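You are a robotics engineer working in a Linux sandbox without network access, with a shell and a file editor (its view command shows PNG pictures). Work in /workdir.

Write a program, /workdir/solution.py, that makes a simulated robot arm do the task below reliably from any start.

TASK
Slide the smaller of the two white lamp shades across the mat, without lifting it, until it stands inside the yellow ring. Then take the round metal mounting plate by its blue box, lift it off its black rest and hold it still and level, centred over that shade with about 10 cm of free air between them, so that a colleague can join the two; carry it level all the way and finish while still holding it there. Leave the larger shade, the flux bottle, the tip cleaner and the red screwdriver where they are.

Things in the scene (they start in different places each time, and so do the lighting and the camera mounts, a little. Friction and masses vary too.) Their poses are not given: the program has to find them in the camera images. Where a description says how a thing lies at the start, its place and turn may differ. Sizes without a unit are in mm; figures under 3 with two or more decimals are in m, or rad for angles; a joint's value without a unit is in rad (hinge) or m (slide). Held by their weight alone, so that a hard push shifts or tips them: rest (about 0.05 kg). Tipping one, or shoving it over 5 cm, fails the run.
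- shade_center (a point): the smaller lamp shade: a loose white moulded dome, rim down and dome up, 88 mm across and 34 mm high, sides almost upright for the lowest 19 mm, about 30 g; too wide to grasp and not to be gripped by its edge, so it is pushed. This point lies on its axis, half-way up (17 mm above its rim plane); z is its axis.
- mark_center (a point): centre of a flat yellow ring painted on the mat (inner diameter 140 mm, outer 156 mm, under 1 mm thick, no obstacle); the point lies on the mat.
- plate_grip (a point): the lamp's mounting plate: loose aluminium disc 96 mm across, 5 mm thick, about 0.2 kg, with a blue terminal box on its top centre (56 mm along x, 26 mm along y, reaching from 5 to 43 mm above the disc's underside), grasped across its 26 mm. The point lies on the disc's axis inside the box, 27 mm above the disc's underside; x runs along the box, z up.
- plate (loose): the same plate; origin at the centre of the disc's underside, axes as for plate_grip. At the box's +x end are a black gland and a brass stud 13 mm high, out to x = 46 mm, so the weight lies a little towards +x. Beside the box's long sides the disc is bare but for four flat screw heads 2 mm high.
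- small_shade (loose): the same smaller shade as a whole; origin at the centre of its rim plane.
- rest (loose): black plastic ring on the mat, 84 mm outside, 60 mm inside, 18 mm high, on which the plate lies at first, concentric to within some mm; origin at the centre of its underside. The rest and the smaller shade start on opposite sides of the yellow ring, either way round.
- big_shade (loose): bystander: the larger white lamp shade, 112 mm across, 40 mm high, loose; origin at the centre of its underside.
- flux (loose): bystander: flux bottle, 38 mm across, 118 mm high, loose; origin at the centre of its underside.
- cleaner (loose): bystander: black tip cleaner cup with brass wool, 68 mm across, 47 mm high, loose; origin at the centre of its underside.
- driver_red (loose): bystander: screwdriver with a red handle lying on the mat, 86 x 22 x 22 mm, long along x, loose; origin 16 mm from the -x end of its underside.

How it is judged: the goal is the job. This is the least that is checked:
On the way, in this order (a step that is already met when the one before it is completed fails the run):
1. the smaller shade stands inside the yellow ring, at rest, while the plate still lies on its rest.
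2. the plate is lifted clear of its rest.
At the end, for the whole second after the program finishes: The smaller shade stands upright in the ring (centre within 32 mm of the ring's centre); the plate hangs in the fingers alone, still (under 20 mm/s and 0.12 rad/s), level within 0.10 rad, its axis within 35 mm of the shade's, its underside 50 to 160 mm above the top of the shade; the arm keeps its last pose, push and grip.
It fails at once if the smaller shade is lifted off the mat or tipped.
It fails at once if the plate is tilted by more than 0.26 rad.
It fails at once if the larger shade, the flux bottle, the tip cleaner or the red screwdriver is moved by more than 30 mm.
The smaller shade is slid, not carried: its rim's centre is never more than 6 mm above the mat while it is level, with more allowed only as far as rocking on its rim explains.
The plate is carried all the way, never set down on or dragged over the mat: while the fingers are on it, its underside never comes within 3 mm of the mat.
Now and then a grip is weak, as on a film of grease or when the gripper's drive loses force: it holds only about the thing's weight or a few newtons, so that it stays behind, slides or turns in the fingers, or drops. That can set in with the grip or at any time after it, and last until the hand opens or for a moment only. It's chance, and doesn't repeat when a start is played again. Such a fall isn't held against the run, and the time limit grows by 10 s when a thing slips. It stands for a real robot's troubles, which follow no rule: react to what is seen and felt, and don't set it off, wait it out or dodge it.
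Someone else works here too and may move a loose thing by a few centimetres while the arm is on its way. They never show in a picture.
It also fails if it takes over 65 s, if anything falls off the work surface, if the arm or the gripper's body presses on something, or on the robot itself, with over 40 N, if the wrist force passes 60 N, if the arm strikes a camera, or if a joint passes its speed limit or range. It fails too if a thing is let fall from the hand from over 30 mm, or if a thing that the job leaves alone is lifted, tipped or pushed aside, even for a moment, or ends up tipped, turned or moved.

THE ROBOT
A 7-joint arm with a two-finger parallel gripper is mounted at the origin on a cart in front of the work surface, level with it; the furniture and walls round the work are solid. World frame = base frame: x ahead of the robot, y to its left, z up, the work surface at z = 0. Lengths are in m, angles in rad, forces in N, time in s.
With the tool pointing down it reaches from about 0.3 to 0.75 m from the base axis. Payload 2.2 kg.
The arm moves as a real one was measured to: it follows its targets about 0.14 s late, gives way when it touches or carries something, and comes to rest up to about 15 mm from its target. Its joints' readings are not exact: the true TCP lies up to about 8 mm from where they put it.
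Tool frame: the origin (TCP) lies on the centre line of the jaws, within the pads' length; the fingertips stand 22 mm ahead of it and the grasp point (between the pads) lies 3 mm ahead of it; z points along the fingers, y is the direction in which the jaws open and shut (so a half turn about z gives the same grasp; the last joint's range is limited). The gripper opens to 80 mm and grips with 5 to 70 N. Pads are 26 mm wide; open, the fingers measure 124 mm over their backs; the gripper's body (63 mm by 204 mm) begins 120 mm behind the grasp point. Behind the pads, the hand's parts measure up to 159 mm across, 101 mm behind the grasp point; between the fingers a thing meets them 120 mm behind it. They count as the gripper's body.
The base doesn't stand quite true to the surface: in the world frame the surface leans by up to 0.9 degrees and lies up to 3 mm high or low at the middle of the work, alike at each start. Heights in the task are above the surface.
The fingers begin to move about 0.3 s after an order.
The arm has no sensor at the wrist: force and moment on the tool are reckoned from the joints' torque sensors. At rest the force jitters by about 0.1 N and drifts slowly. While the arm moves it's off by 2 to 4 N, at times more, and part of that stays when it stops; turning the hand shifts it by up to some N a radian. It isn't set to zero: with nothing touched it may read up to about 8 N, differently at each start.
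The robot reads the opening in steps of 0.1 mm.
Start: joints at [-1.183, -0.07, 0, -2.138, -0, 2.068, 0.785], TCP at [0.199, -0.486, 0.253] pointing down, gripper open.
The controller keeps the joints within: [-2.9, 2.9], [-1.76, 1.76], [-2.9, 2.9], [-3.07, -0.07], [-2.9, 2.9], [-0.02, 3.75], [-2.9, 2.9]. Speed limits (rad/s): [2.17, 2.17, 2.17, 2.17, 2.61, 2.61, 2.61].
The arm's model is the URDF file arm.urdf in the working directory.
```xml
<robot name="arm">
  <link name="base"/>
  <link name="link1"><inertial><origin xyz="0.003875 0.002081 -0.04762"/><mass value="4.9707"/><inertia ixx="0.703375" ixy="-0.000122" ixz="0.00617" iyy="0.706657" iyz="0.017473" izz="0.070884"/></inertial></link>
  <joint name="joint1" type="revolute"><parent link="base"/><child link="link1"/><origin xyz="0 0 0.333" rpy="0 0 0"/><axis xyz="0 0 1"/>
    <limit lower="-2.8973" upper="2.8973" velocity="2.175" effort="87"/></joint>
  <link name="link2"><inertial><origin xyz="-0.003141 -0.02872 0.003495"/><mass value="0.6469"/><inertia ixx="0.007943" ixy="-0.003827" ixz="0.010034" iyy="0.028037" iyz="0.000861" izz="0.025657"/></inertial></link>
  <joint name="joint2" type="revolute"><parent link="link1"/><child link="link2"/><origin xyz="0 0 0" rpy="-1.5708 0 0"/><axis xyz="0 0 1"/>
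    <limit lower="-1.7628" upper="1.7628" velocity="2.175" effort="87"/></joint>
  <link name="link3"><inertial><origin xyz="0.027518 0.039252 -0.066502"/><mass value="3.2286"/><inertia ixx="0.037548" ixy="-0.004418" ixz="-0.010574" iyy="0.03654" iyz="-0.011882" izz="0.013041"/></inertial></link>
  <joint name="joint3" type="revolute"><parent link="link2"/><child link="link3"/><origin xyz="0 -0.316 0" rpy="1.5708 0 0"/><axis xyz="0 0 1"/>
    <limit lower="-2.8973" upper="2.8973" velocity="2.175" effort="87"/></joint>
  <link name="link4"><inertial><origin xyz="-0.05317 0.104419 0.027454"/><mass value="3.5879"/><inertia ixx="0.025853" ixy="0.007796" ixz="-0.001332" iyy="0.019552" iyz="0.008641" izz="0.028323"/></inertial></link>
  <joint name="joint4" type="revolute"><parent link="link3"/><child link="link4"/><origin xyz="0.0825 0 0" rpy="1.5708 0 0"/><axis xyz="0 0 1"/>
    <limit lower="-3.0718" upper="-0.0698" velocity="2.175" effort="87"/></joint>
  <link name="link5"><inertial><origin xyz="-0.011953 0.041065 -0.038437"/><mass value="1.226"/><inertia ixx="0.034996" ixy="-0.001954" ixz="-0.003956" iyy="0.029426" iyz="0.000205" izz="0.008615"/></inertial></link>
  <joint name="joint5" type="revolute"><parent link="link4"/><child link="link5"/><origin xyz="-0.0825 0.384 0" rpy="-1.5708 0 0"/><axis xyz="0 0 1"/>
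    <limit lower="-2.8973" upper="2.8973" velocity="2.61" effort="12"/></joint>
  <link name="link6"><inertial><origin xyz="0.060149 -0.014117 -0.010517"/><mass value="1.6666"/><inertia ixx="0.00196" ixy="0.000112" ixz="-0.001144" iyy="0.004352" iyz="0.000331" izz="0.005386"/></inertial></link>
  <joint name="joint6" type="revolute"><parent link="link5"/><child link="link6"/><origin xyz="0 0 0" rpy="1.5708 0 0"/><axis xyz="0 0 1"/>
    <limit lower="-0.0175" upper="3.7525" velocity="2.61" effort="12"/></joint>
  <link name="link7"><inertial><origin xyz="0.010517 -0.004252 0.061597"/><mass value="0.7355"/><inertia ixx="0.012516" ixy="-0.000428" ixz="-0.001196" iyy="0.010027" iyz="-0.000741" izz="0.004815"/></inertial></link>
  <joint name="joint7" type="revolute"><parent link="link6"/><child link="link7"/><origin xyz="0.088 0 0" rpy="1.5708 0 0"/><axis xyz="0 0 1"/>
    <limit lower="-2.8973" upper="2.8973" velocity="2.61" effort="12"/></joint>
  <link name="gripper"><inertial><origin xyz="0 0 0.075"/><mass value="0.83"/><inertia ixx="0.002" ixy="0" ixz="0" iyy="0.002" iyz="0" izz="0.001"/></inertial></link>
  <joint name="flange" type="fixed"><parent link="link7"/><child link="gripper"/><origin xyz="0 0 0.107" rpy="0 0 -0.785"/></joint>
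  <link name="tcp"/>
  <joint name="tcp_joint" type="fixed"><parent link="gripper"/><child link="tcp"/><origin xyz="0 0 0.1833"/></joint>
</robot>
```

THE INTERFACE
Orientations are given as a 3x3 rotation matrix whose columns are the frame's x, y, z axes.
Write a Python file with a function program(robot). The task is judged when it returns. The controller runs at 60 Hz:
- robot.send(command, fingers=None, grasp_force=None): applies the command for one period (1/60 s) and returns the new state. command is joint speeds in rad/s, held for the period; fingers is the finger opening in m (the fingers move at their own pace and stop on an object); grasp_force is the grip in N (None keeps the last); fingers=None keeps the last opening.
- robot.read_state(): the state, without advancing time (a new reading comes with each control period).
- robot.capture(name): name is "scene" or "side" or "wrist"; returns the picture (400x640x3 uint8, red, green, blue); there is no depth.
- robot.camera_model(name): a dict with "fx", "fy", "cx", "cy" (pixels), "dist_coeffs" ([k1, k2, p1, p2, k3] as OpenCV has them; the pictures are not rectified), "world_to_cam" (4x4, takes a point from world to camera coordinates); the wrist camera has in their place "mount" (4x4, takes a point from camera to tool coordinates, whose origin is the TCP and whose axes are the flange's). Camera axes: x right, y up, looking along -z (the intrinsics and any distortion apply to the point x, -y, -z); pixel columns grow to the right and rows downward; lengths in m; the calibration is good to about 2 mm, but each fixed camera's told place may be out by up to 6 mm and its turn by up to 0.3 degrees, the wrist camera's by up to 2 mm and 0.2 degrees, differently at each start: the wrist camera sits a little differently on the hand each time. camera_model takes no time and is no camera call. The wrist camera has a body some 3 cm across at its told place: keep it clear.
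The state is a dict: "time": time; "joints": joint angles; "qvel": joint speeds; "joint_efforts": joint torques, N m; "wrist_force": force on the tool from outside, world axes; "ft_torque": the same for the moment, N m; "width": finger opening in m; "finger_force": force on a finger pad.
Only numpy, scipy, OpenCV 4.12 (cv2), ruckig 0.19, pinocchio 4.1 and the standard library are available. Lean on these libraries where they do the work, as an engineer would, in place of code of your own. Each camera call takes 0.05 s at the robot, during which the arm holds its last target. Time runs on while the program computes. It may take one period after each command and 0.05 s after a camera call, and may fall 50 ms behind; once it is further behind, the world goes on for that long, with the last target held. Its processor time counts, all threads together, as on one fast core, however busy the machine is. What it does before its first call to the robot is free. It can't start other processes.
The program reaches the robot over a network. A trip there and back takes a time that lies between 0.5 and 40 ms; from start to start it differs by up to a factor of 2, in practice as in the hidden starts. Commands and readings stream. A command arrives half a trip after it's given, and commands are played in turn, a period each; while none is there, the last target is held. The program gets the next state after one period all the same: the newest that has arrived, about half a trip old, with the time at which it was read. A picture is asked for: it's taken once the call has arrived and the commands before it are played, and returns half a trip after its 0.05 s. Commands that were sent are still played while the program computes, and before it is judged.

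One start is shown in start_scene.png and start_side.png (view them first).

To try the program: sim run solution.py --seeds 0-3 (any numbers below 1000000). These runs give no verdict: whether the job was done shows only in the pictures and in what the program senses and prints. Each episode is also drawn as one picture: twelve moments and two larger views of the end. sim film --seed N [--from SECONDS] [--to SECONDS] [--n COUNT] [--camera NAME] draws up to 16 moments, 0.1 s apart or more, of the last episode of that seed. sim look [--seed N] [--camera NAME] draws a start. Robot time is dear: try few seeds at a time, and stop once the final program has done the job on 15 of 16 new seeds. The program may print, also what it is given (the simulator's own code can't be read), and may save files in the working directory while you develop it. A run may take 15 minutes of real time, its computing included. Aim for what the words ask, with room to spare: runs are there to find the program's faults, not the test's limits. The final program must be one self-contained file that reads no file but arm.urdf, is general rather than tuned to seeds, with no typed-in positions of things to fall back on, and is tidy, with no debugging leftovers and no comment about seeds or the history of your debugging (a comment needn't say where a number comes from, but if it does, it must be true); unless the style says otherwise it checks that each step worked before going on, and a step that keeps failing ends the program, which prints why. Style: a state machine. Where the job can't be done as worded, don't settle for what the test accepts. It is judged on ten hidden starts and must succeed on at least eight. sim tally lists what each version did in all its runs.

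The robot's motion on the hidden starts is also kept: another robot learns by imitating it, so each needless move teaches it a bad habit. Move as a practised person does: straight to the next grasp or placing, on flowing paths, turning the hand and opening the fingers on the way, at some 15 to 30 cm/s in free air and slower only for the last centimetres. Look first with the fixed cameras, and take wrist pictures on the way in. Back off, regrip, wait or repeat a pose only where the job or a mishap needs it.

```bash
cd /workdir; ls -la; sim --help; sim run --help; sim look --help; sim film --help; nproc; python3 -V
```

View /workdir/start_scene.png

View /workdir/start_side.png

```text
total 668
drwxr-xr-x  3 agent agent   4096 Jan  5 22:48 .
drwxr-xr-x 23 root  root    4096 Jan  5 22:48 ..
-rw-r--r--  1 agent agent   3568 Jan  1  1970 arm.urdf
drwxr-xr-x  2 agent agent   4096 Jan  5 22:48 pics
-rw-r--r--  1 agent agent 306679 Jan  1  1970 start_scene.png
-rw-r--r--  1 agent agent 357214 Jan  1  1970 start_side.png
usage: sim [-h] {run,look,film,tally} ...

positional arguments:
  {run,look,film,tally}

options:
  -h, --help            show this help message and exit
usage: sim run [-h] [--seeds SEEDS] [--film] program

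positional arguments:
  program

options:
  -h, --help     show this help message and exit
  --seeds SEEDS
  --film
usage: sim look [-h] [--seed SEED] [--camera CAMERA]

options:
  -h, --help       show this help message and exit
  --seed SEED
  --camera CAMERA
usage: sim film [-h] [--seed SEED] [--from START] [--to STOP] [--n N]
                [--camera CAMERA]

options:
  -h, --help       show this help message and exit
  --seed SEED
  --from START
  --to STOP
  --n N
  --camera CAMERA
4
Python 3.13.15
```

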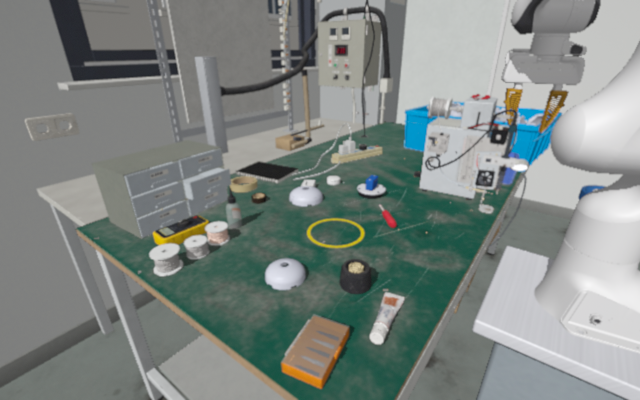

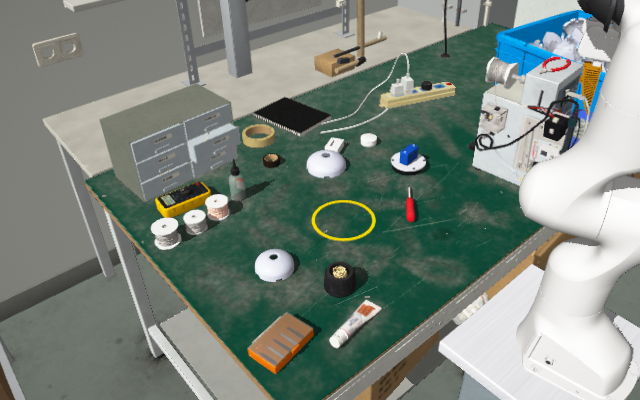

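```bash
cd /workdir; ls pics; mkdir -p d; cat > probe.py <<'E'
import numpy as np, cv2, pickle, time
def program(robot):
    d={}
    for n in ("scene","side","wrist"):
        d[n]=robot.capture(n); d[n+"_m"]=robot.camera_model(n)
    d["s"]=robot.read_state()
    tag=str(time.time_ns())
    pickle.dump(d,open("/workdir/d/p_%s.pkl"%tag,"wb"))
    np.set_printoptions(precision=4,suppress=True)
    print(tag)
    for k in d:
        if k.endswith("_m") or k=="s": print(k,d[k])
E
sim run probe.py --seeds 0-1; ls d pics; sim tally
```

```bash
cd /workdir; time sim look --seed 2 --camera side; sim look --seed 2 --camera wrist; sim look --seed 2; sim look --seed 2 --camera foo; ls pics
```

```text
seed 0: ran (1.47 s)
  peaks (forces smoothed over 0.04 s; joint_speed as a share of its limit): {'wrist_N': 0.04, 'joint_speed': 0.0}
  printed:
    1799216029163476035
    scene_m {'fx': 323.32374616768044, 'fy': 323.32374616768044, 'cx': 324.7397271808694, 'cy': 204.6768128561311, 'dist_coeffs': array([-0.0138,  0.    ,  0.    ,  0.    ,  0.    ]), 'world_to_cam': array([[-0.8363, -0.548 , -0.0187,  0.4835],
           [ 0.2187, -0.3647,  0.9051, -0.1657],
           [-0.5028,  0.7528,  0.4249, -0.6261],
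           [ 0.    ,  0.    ,  0.    ,  1.    ]])}
    side_m {'fx': 543.0166980887481, 'fy': 543.0166980887481, 'cx': 324.44775402652647, 'cy': 185.83529233024478, 'dist_coeffs': array([-0.0739,  0.    ,  0.    ,  0.    ,  0.    ]), 'world_to_cam': array([[-0.6814, -0.7318, -0.0103,  0.4105],
           [ 0.4328, -0.4143,  0.8007, -0.2842],
           [-0.5902,  0.5411,  0.599 , -1.0394],
           [ 0.    ,  0.    ,  0.    ,  1.    ]])}
    wrist_m {'fx': 324.12560698654994, 'fy': 324.12560698654994, 'cx': 319.3962577085443, 'cy': 190.70262851167212, 'dist_coeffs': array([-0.057,  0.   ,  0.   ,  0.   ,  0.   ]), 'mount': array([[-0.0007,  0.961 ,  0.2766,  0.0827],
           [ 1.    ,  0.0007, -0.0001, -0.0017],
           [-0.0003,  0.2766, -0.961 , -0.1636],
           [ 0.    ,  0.    ,  0.    ,  1.    ]])}
    s {'time': 0.175, 'joints': array([-1.183 , -0.0707, -0.    , -2.1383, -0.    ,  2.0679,  0.785 ]), 'qvel': array([-0.0004,  0.0001,  0.0003,  0.0004, -0.0005,  0.0004, -0.    ]), 'joint_efforts': array([ -0.6201, -28.601 ,  -0.7901,  23.9054,   0.3445,   2.7156,
            -0.0021]), 'wrist_force': array([ 1.3263,  1.1704, -1.8031]), 'ft_torque': array([ 0.1822, -0.1223,  0.0376]), 'finger_force': 0.0, 'width': 0.080504}
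seed 1: ran (1.47 s)
  peaks (forces smoothed over 0.04 s; joint_speed as a share of its limit): {'wrist_N': 0.04, 'joint_speed': 0.0}
  printed:
    1799216029085261340
    scene_m {'fx': 323.32374616768044, 'fy': 323.32374616768044, 'cx': 324.7397271808694, 'cy': 204.6768128561311, 'dist_coeffs': array([-0.0138,  0.    ,  0.    ,  0.    ,  0.    ]), 'world_to_cam': array([[-0.8101, -0.5863, -0.0001,  0.522 ],
           [ 0.2528, -0.3494,  0.9022, -0.1792],
           [-0.529 ,  0.7309,  0.4312, -0.6167],
           [ 0.    ,  0.    ,  0.    ,  1.    ]])}
    side_m {'fx': 543.0166980887481, 'fy': 543.0166980887481, 'cx': 324.44775402652647, 'cy': 185.83529233024478, 'dist_coeffs': array([-0.0739,  0.    ,  0.    ,  0.    ,  0.    ]), 'world_to_cam': array([[-0.6937, -0.7203, -0.0024,  0.4085],
           [ 0.4424, -0.4287,  0.7877, -0.2843],
           [-0.5684,  0.5454,  0.616 , -1.0593],
           [ 0.    ,  0.    ,  0.    ,  1.    ]])}
    wrist_m {'fx': 324.12560698654994, 'fy': 324.12560698654994, 'cx': 319.3962577085443, 'cy': 190.70262851167212, 'dist_coeffs': array([-0.057,  0.   ,  0.   ,  0.   ,  0.   ]), 'mount': array([[-0.0007,  0.961 ,  0.2766,  0.0827],
           [ 1.    ,  0.0007, -0.0001, -0.0017],
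           [-0.0003,  0.2766, -0.961 , -0.1636],
           [ 0.    ,  0.    ,  0.    ,  1.    ]])}
    s {'time': 0.175, 'joints': array([-1.183 , -0.0707,  0.    , -2.1383, -0.    ,  2.0679,  0.785 ]), 'qvel': array([ 0.    , -0.0002,  0.    , -0.0003, -0.0005, -0.0001,  0.0005]), 'joint_efforts': array([  0.7066, -27.8298,   0.5858,  22.5923,   0.6246,   2.2869,
            -0.0311]), 'wrist_force': array([-0.2067, -2.0532, -0.5279]), 'ft_torque': array([-0.0098,  0.0045, -0.0279]), 'finger_force': 0.0, 'width': 0.080504}
2 run
d:
p_1799216029085261340.pkl
p_1799216029163476035.pkl

pics:
version 1, probe.py: 2 runs, on seeds 0-1; peak wrist force 0 N, highest fall 0 mm, largest shift of a thing to be left alone 0 mm
The program as it stands hasn't run.
```

```text
picture: /workdir/pics/look_1.png
picture: /workdir/pics/look_2.png
picture: /workdir/pics/look_3.png
look_1.png
look_2.png
look_3.png

real	0m3.356s
user	0m0.027s
sys	0m0.008s
refused: cameras: scene, side, wrist
```

```bash
cd /workdir; for s in 3 4 5 6 7 8 9 10 11 12 13 14; do sim look --seed $s --camera side; done; python3 -c "
import cv2,numpy as np
im=[cv2.imread(f'pics/look_{i}.png') for i in range(4,16)]
print(im[0].shape)
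cv2.imwrite('m.png',np.vstack([np.hstack(im[i:i+3]) for i in range(0,12,3)]))"
```

View /workdir/m.png

View /workdir/pics/look_2.png

```text
picture: /workdir/pics/look_5.png
picture: /workdir/pics/look_6.png
picture: /workdir/pics/look_7.png
picture: /workdir/pics/look_8.png
picture: /workdir/pics/look_9.png
picture: /workdir/pics/look_10.png
picture: /workdir/pics/look_11.png
picture: /workdir/pics/look_12.png
picture: /workdir/pics/look_13.png
picture: /workdir/pics/look_14.png
picture: /workdir/pics/look_15.png
picture: /workdir/pics/look_16.png
[ WARN:0@0.008] global loadsave.cpp:275 findDecoder imread_('pics/look_4.png'): can't open/read file: check file path/integrity
Traceback (most recent call last):
  File "<string>", line 4, in <module>
    print(im[0].shape)
          ^^^^^^^^^^^
AttributeError: 'NoneType' object has no attribute 'shape'
```

```text
The path /workdir/m.png does not exist. Please provide a valid path.
```

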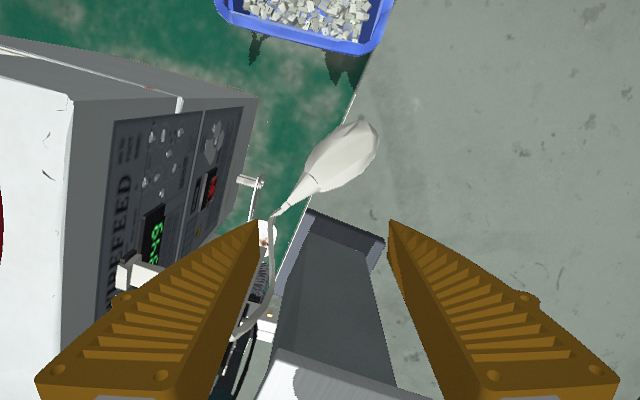

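```bash
cd /workdir; python3 -c "
import cv2,numpy as np
im=[cv2.imread(f'pics/look_{i}.png') for i in range(5,17)]
print(im[0].shape)
cv2.imwrite('m.png',np.vstack([np.hstack(im[i:i+3]) for i in range(0,12,3)]))"
```

View /workdir/m.png

```text
(400, 640, 3)
```

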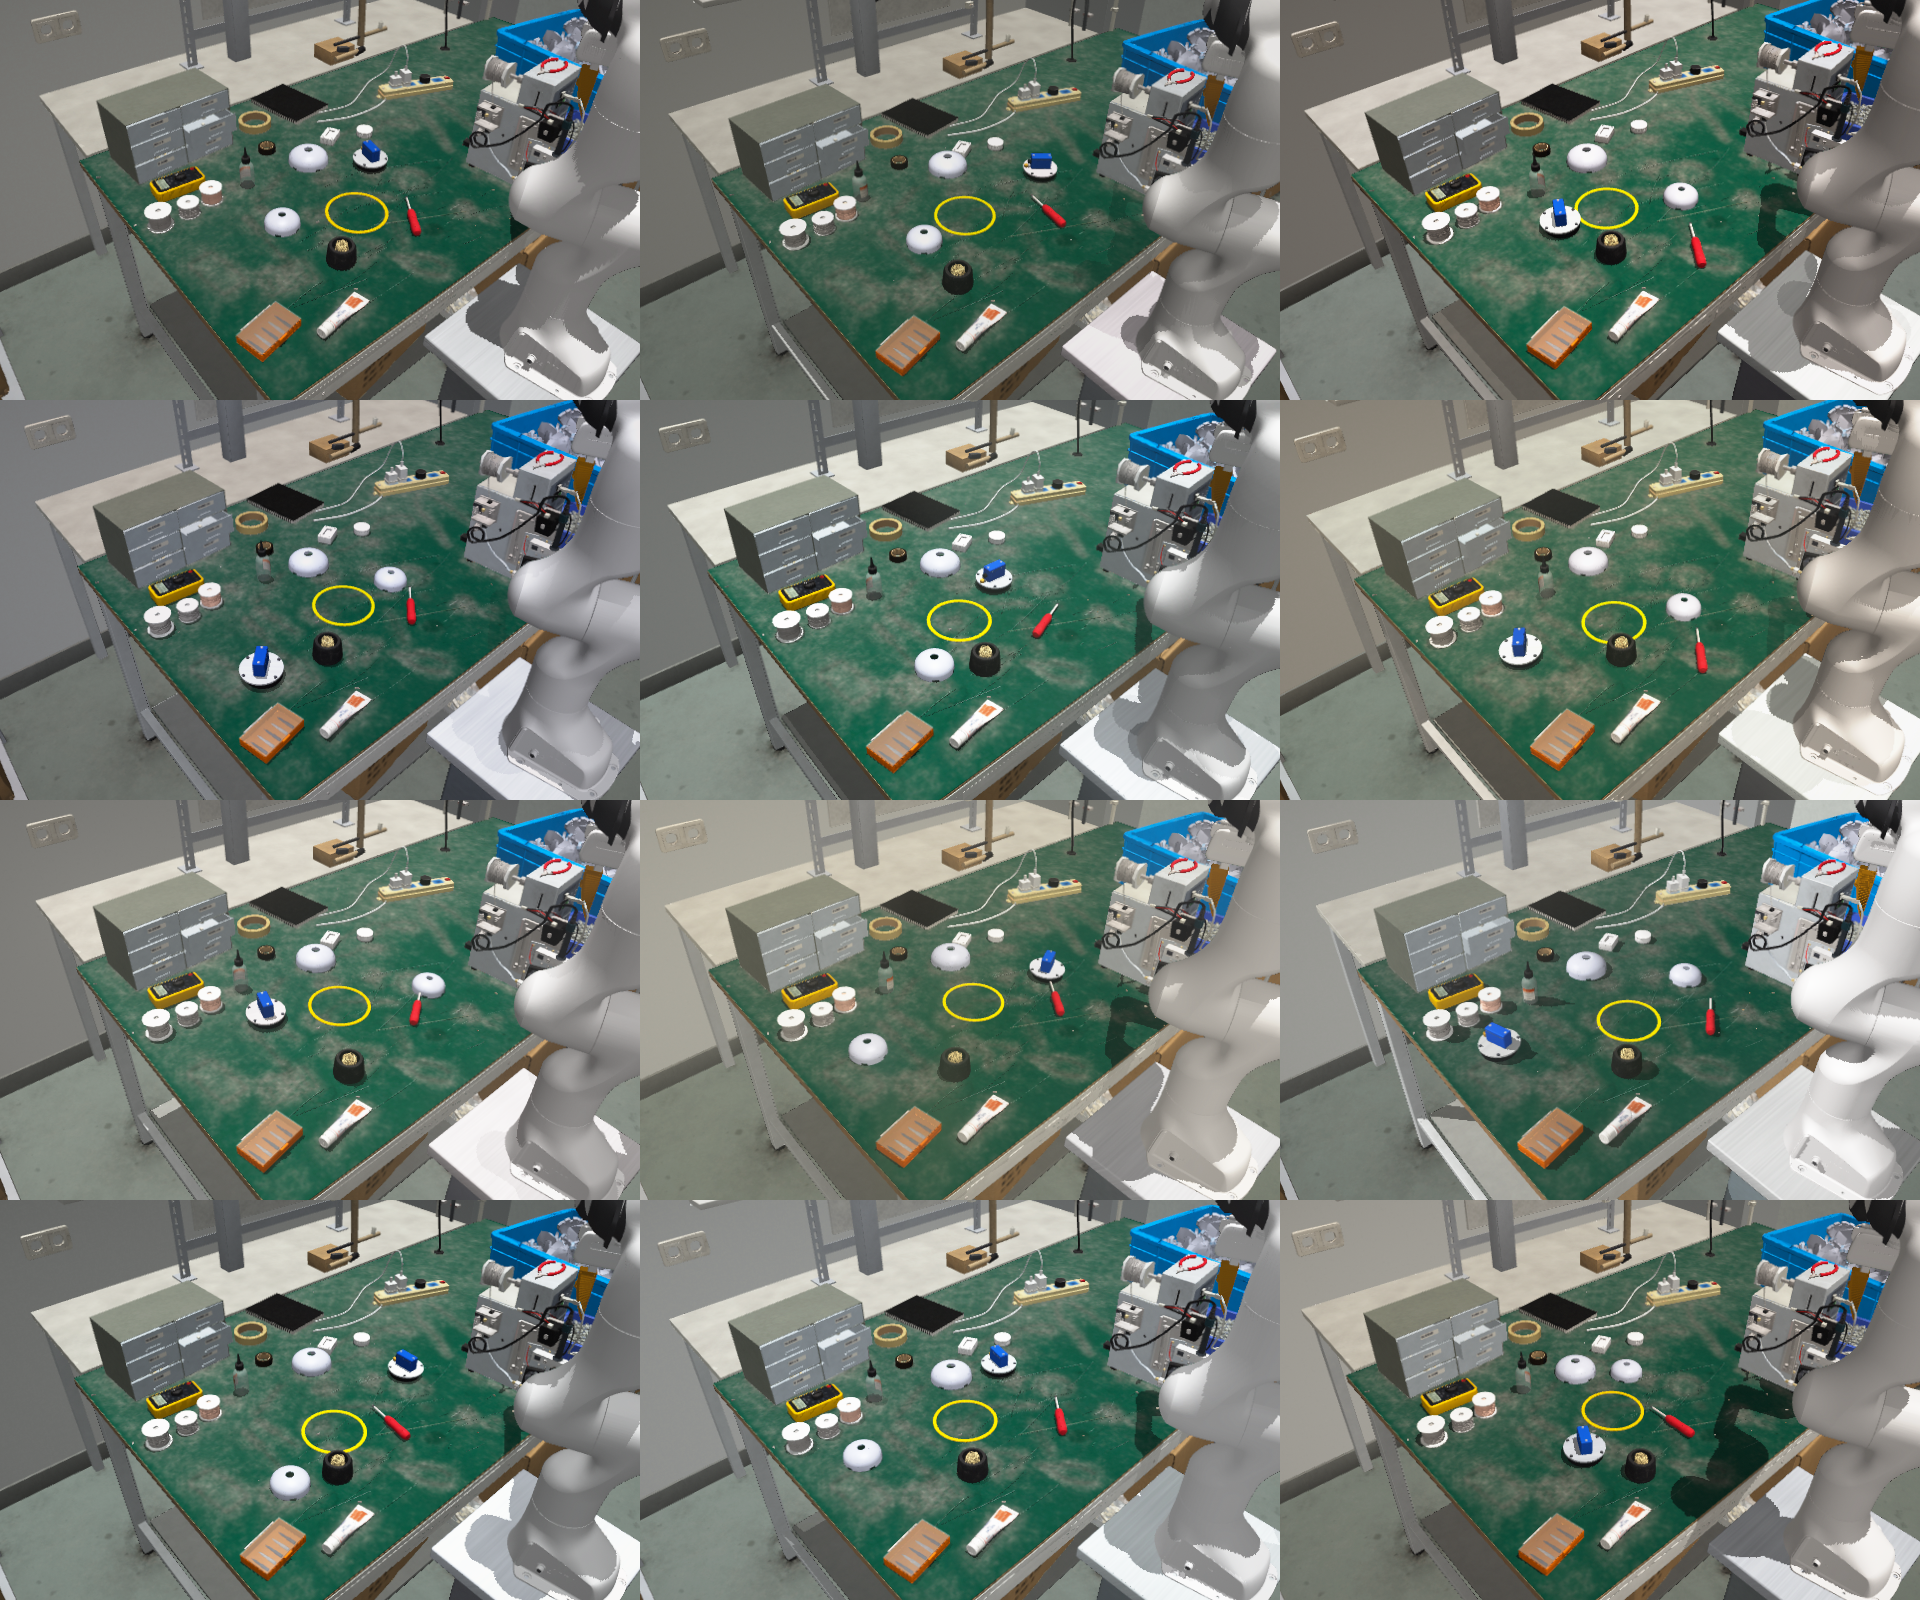

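```bash
cd /workdir; cat > u.py <<'E'
import numpy as np, cv2, pickle, glob
F=np.diag([1,-1,-1,1.])
def KD(m): return np.array([[m['fx'],0,m['cx']],[0,m['fy'],m['cy']],[0,0,1]]),np.array(m['dist_coeffs'],float)
def proj(m,P):
    T=F@m['world_to_cam'];K,D=KD(m)
    return cv2.projectPoints(np.asarray(P,float).reshape(-1,3),cv2.Rodrigues(T[:3,:3])[0],T[:3,3],K,D)[0].reshape(-1,2)
def ray(m,uv):
    K,D=KD(m);T=np.linalg.inv(F@m['world_to_cam'])
    n=cv2.undistortPoints(np.array(uv,float).reshape(-1,1,2),K,D).ravel()
    d=T[:3,:3]@[n[0],n[1],1];return T[:3,3],d/np.linalg.norm(d)
def tri(*rs):
    A=sum(np.eye(3)-np.outer(d,d) for o,d in rs);b=sum((np.eye(3)-np.outer(d,d))@o for o,d in rs);return np.linalg.solve(A,b)
E
python3 -c "
from u import *
d=pickle.load(open('d/p_1799216029163476035.pkl','rb'))
xs=np.linspace(1.0,0.1,600);ys=np.linspace(.6,-.75,900)
X,Y=np.meshgrid(xs,ys,indexing='ij');P=np.c_[X.ravel(),Y.ravel(),0*X.ravel()]
o=[]
for n in('scene','side'):
    uv=proj(d[n+'_m'],P).reshape(600,900,2).astype('f4')
    im=cv2.remap(d[n][...,::-1].copy(),uv[...,0],uv[...,1],1)
    for x in np.arange(.1,1,.1): r=int((1-x)/.0015);cv2.line(im,(0,r),(900,r),(255,255,0),1);cv2.putText(im,'%.1f'%x,(0,r),0,.5,(0,0,255))
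    for y in np.arange(-.7,.6,.1): r=int((.6-y)/.0015);cv2.line(im,(r,0),(r,600),(255,255,0),1);cv2.putText(im,'%.1f'%y,(r,12),0,.5,(0,0,255))
    o.append(im); print(np.linalg.inv(d[n+'_m']['world_to_cam'])[:3,3])
cv2.imwrite('m.png',np.vstack(o))
cv2.imwrite('m2.png',np.hstack([cv2.resize(d['scene'][40:240,390:590,::-1],None,fx=4,fy=4,interpolation=2),cv2.resize(d['side'][20:220,440:640,::-1],None,fx=4,fy=4,interpolation=2)]))
"
```

View /workdir/m.png

View /workdir/m2.png

```text
[0.1257693  0.67582756 0.42507177]
[-0.21074792  0.74509122  0.85438393]
```

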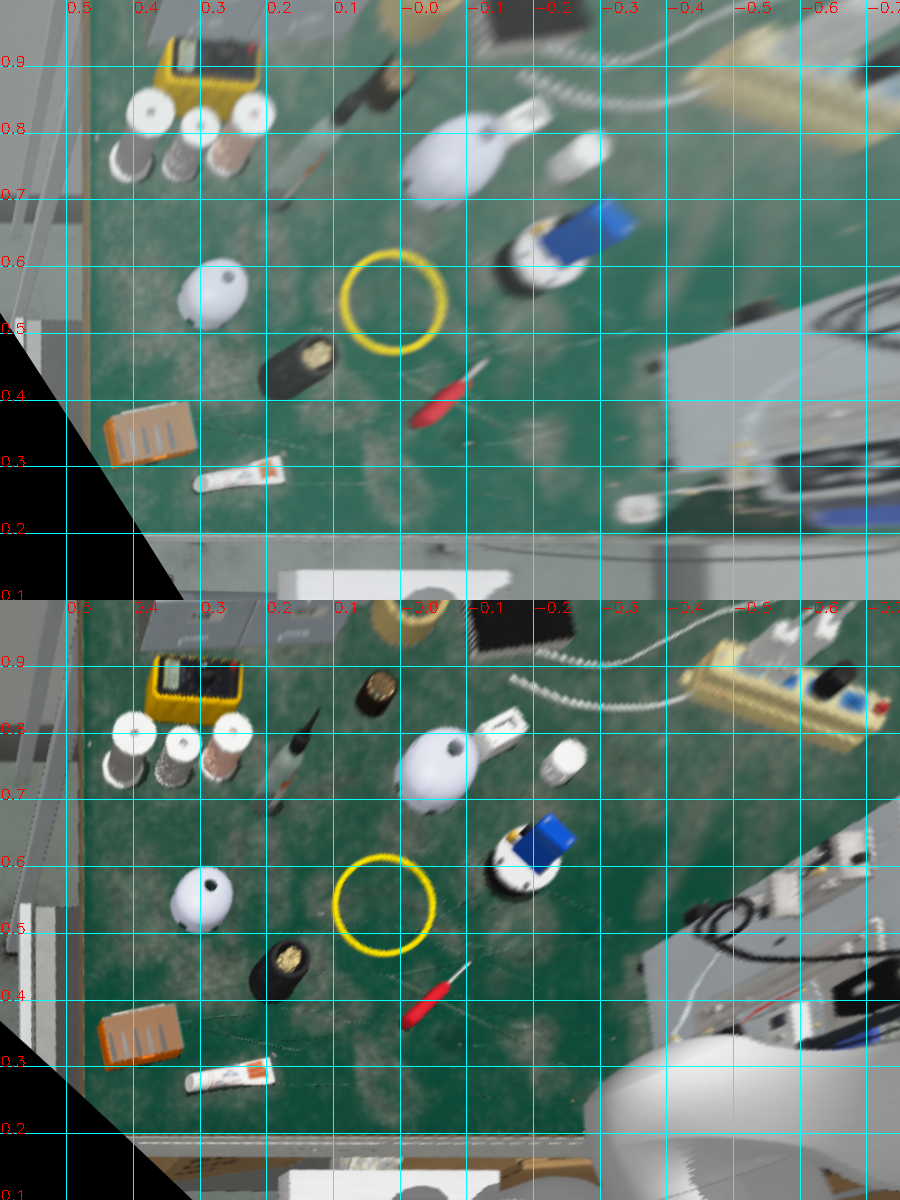

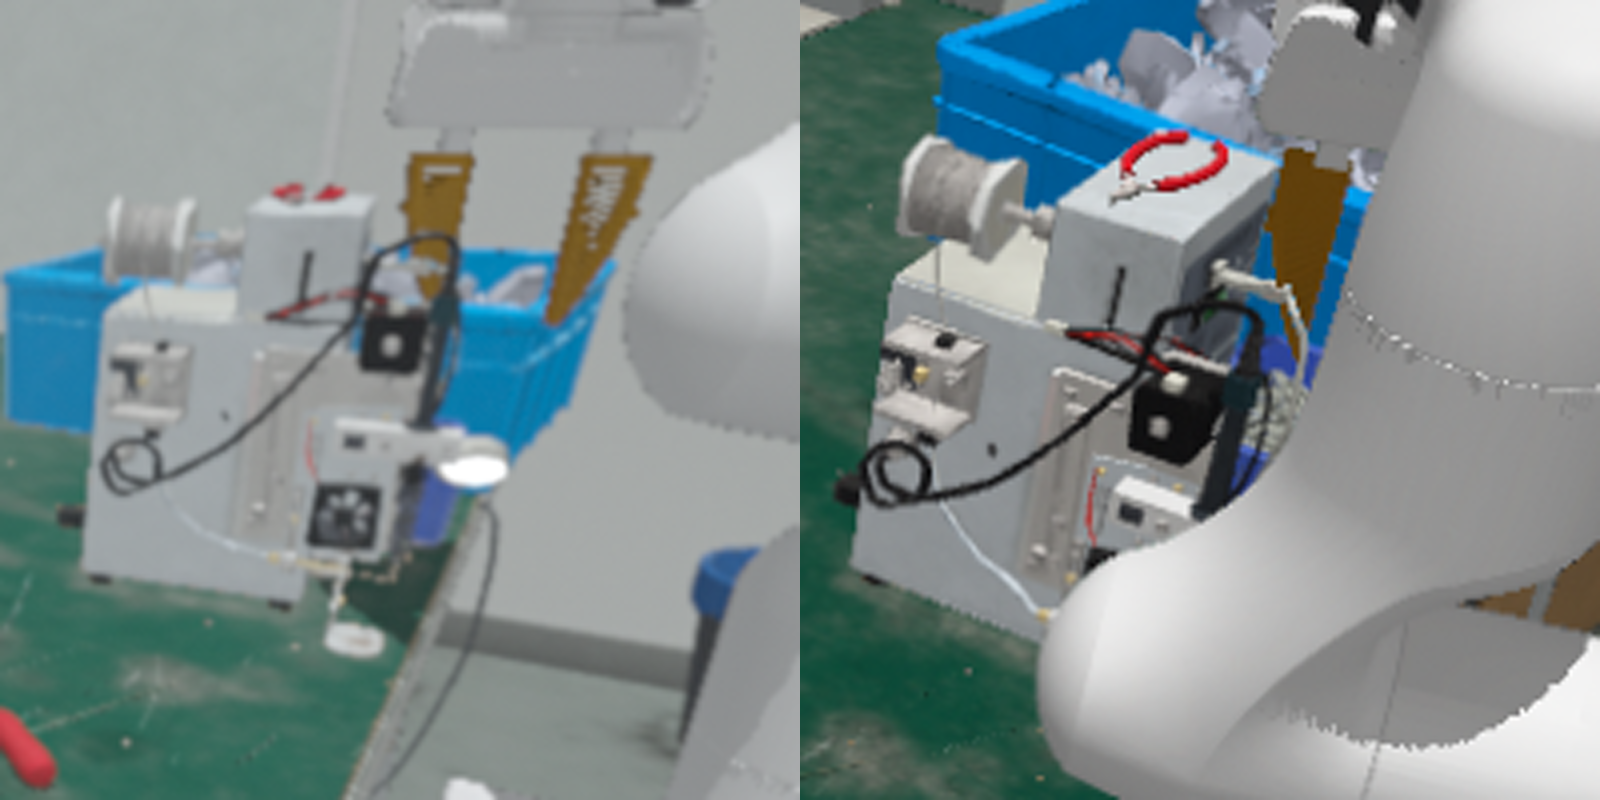

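```bash
cd /workdir; cat >> u.py <<'E'
import pinocchio as pin
M=pin.buildModelFromUrdf('arm.urdf');DD=M.createData()
def fk(q):
    pin.framesForwardKinematics(M,DD,np.array(q));return DD.oMf[M.getFrameId('tcp')].homogeneous.copy()
np.set_printoptions(precision=4,suppress=True,linewidth=160)
E
python3 -c "
from u import *
d=pickle.load(open('d/p_1799216029163476035.pkl','rb'))
a=lambda u,v:ray(d['scene_m'],(390+u/4,40+v/4));b=lambda u,v:ray(d['side_m'],(440+(u-800)/4,20+v/4))
for n,p,q in [('top fl',(247,208),(1060,205)),('top fr',(358,215),(1185,240)),('top br',(375,197),(1280,158)),('body tl',(108,312),(897,280)),('body bl',(84,572),(852,570)),('motor',(390,345),(1158,428)),('cable top',(425,237),(1215,305)),('iron top',(450,290),(1250,345)),('spool',(185,200),(1010,160)),('loop',(130,465),(895,475))]: print(n,tri(a(*p),b(*q)))
T=fk(d['s']['joints']);print(T)
m=dict(d['wrist_m']);m['world_to_cam']=np.linalg.inv(T@m['mount']);print((T@m['mount'])[:3,3])
print('lamp',tri(a(473,462),ray(m,(345,155))))
cv2.imwrite('m.png',cv2.resize(d['wrist'][...,::-1],None,fx=2,fy=2))
"
```

View /workdir/m.png

```text
top fl [ 0.3577 -0.3501  0.3158]
top fr [ 0.2855 -0.3677  0.3129]
top br [ 0.2996 -0.5122  0.3133]
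body tl [ 0.4497 -0.3376  0.2366]
body bl [ 0.4461 -0.3316  0.0221]
motor [ 0.24   -0.2883  0.2403]
cable top [ 0.2354 -0.315   0.3078]
iron top [ 0.2205 -0.3475  0.273 ]
spool [ 0.4119 -0.3816  0.3165]
loop [ 0.4083 -0.3019  0.1282]
[[ 0.3782 -0.9257  0.0001  0.1985]
 [-0.9257 -0.3782 -0.0003 -0.486 ]
 [ 0.0003 -0.     -1.      0.2533]
 [ 0.      0.      0.      1.    ]]
[ 0.2314 -0.5618  0.4169]
lamp [ 0.1887 -0.5219  0.1076]
```

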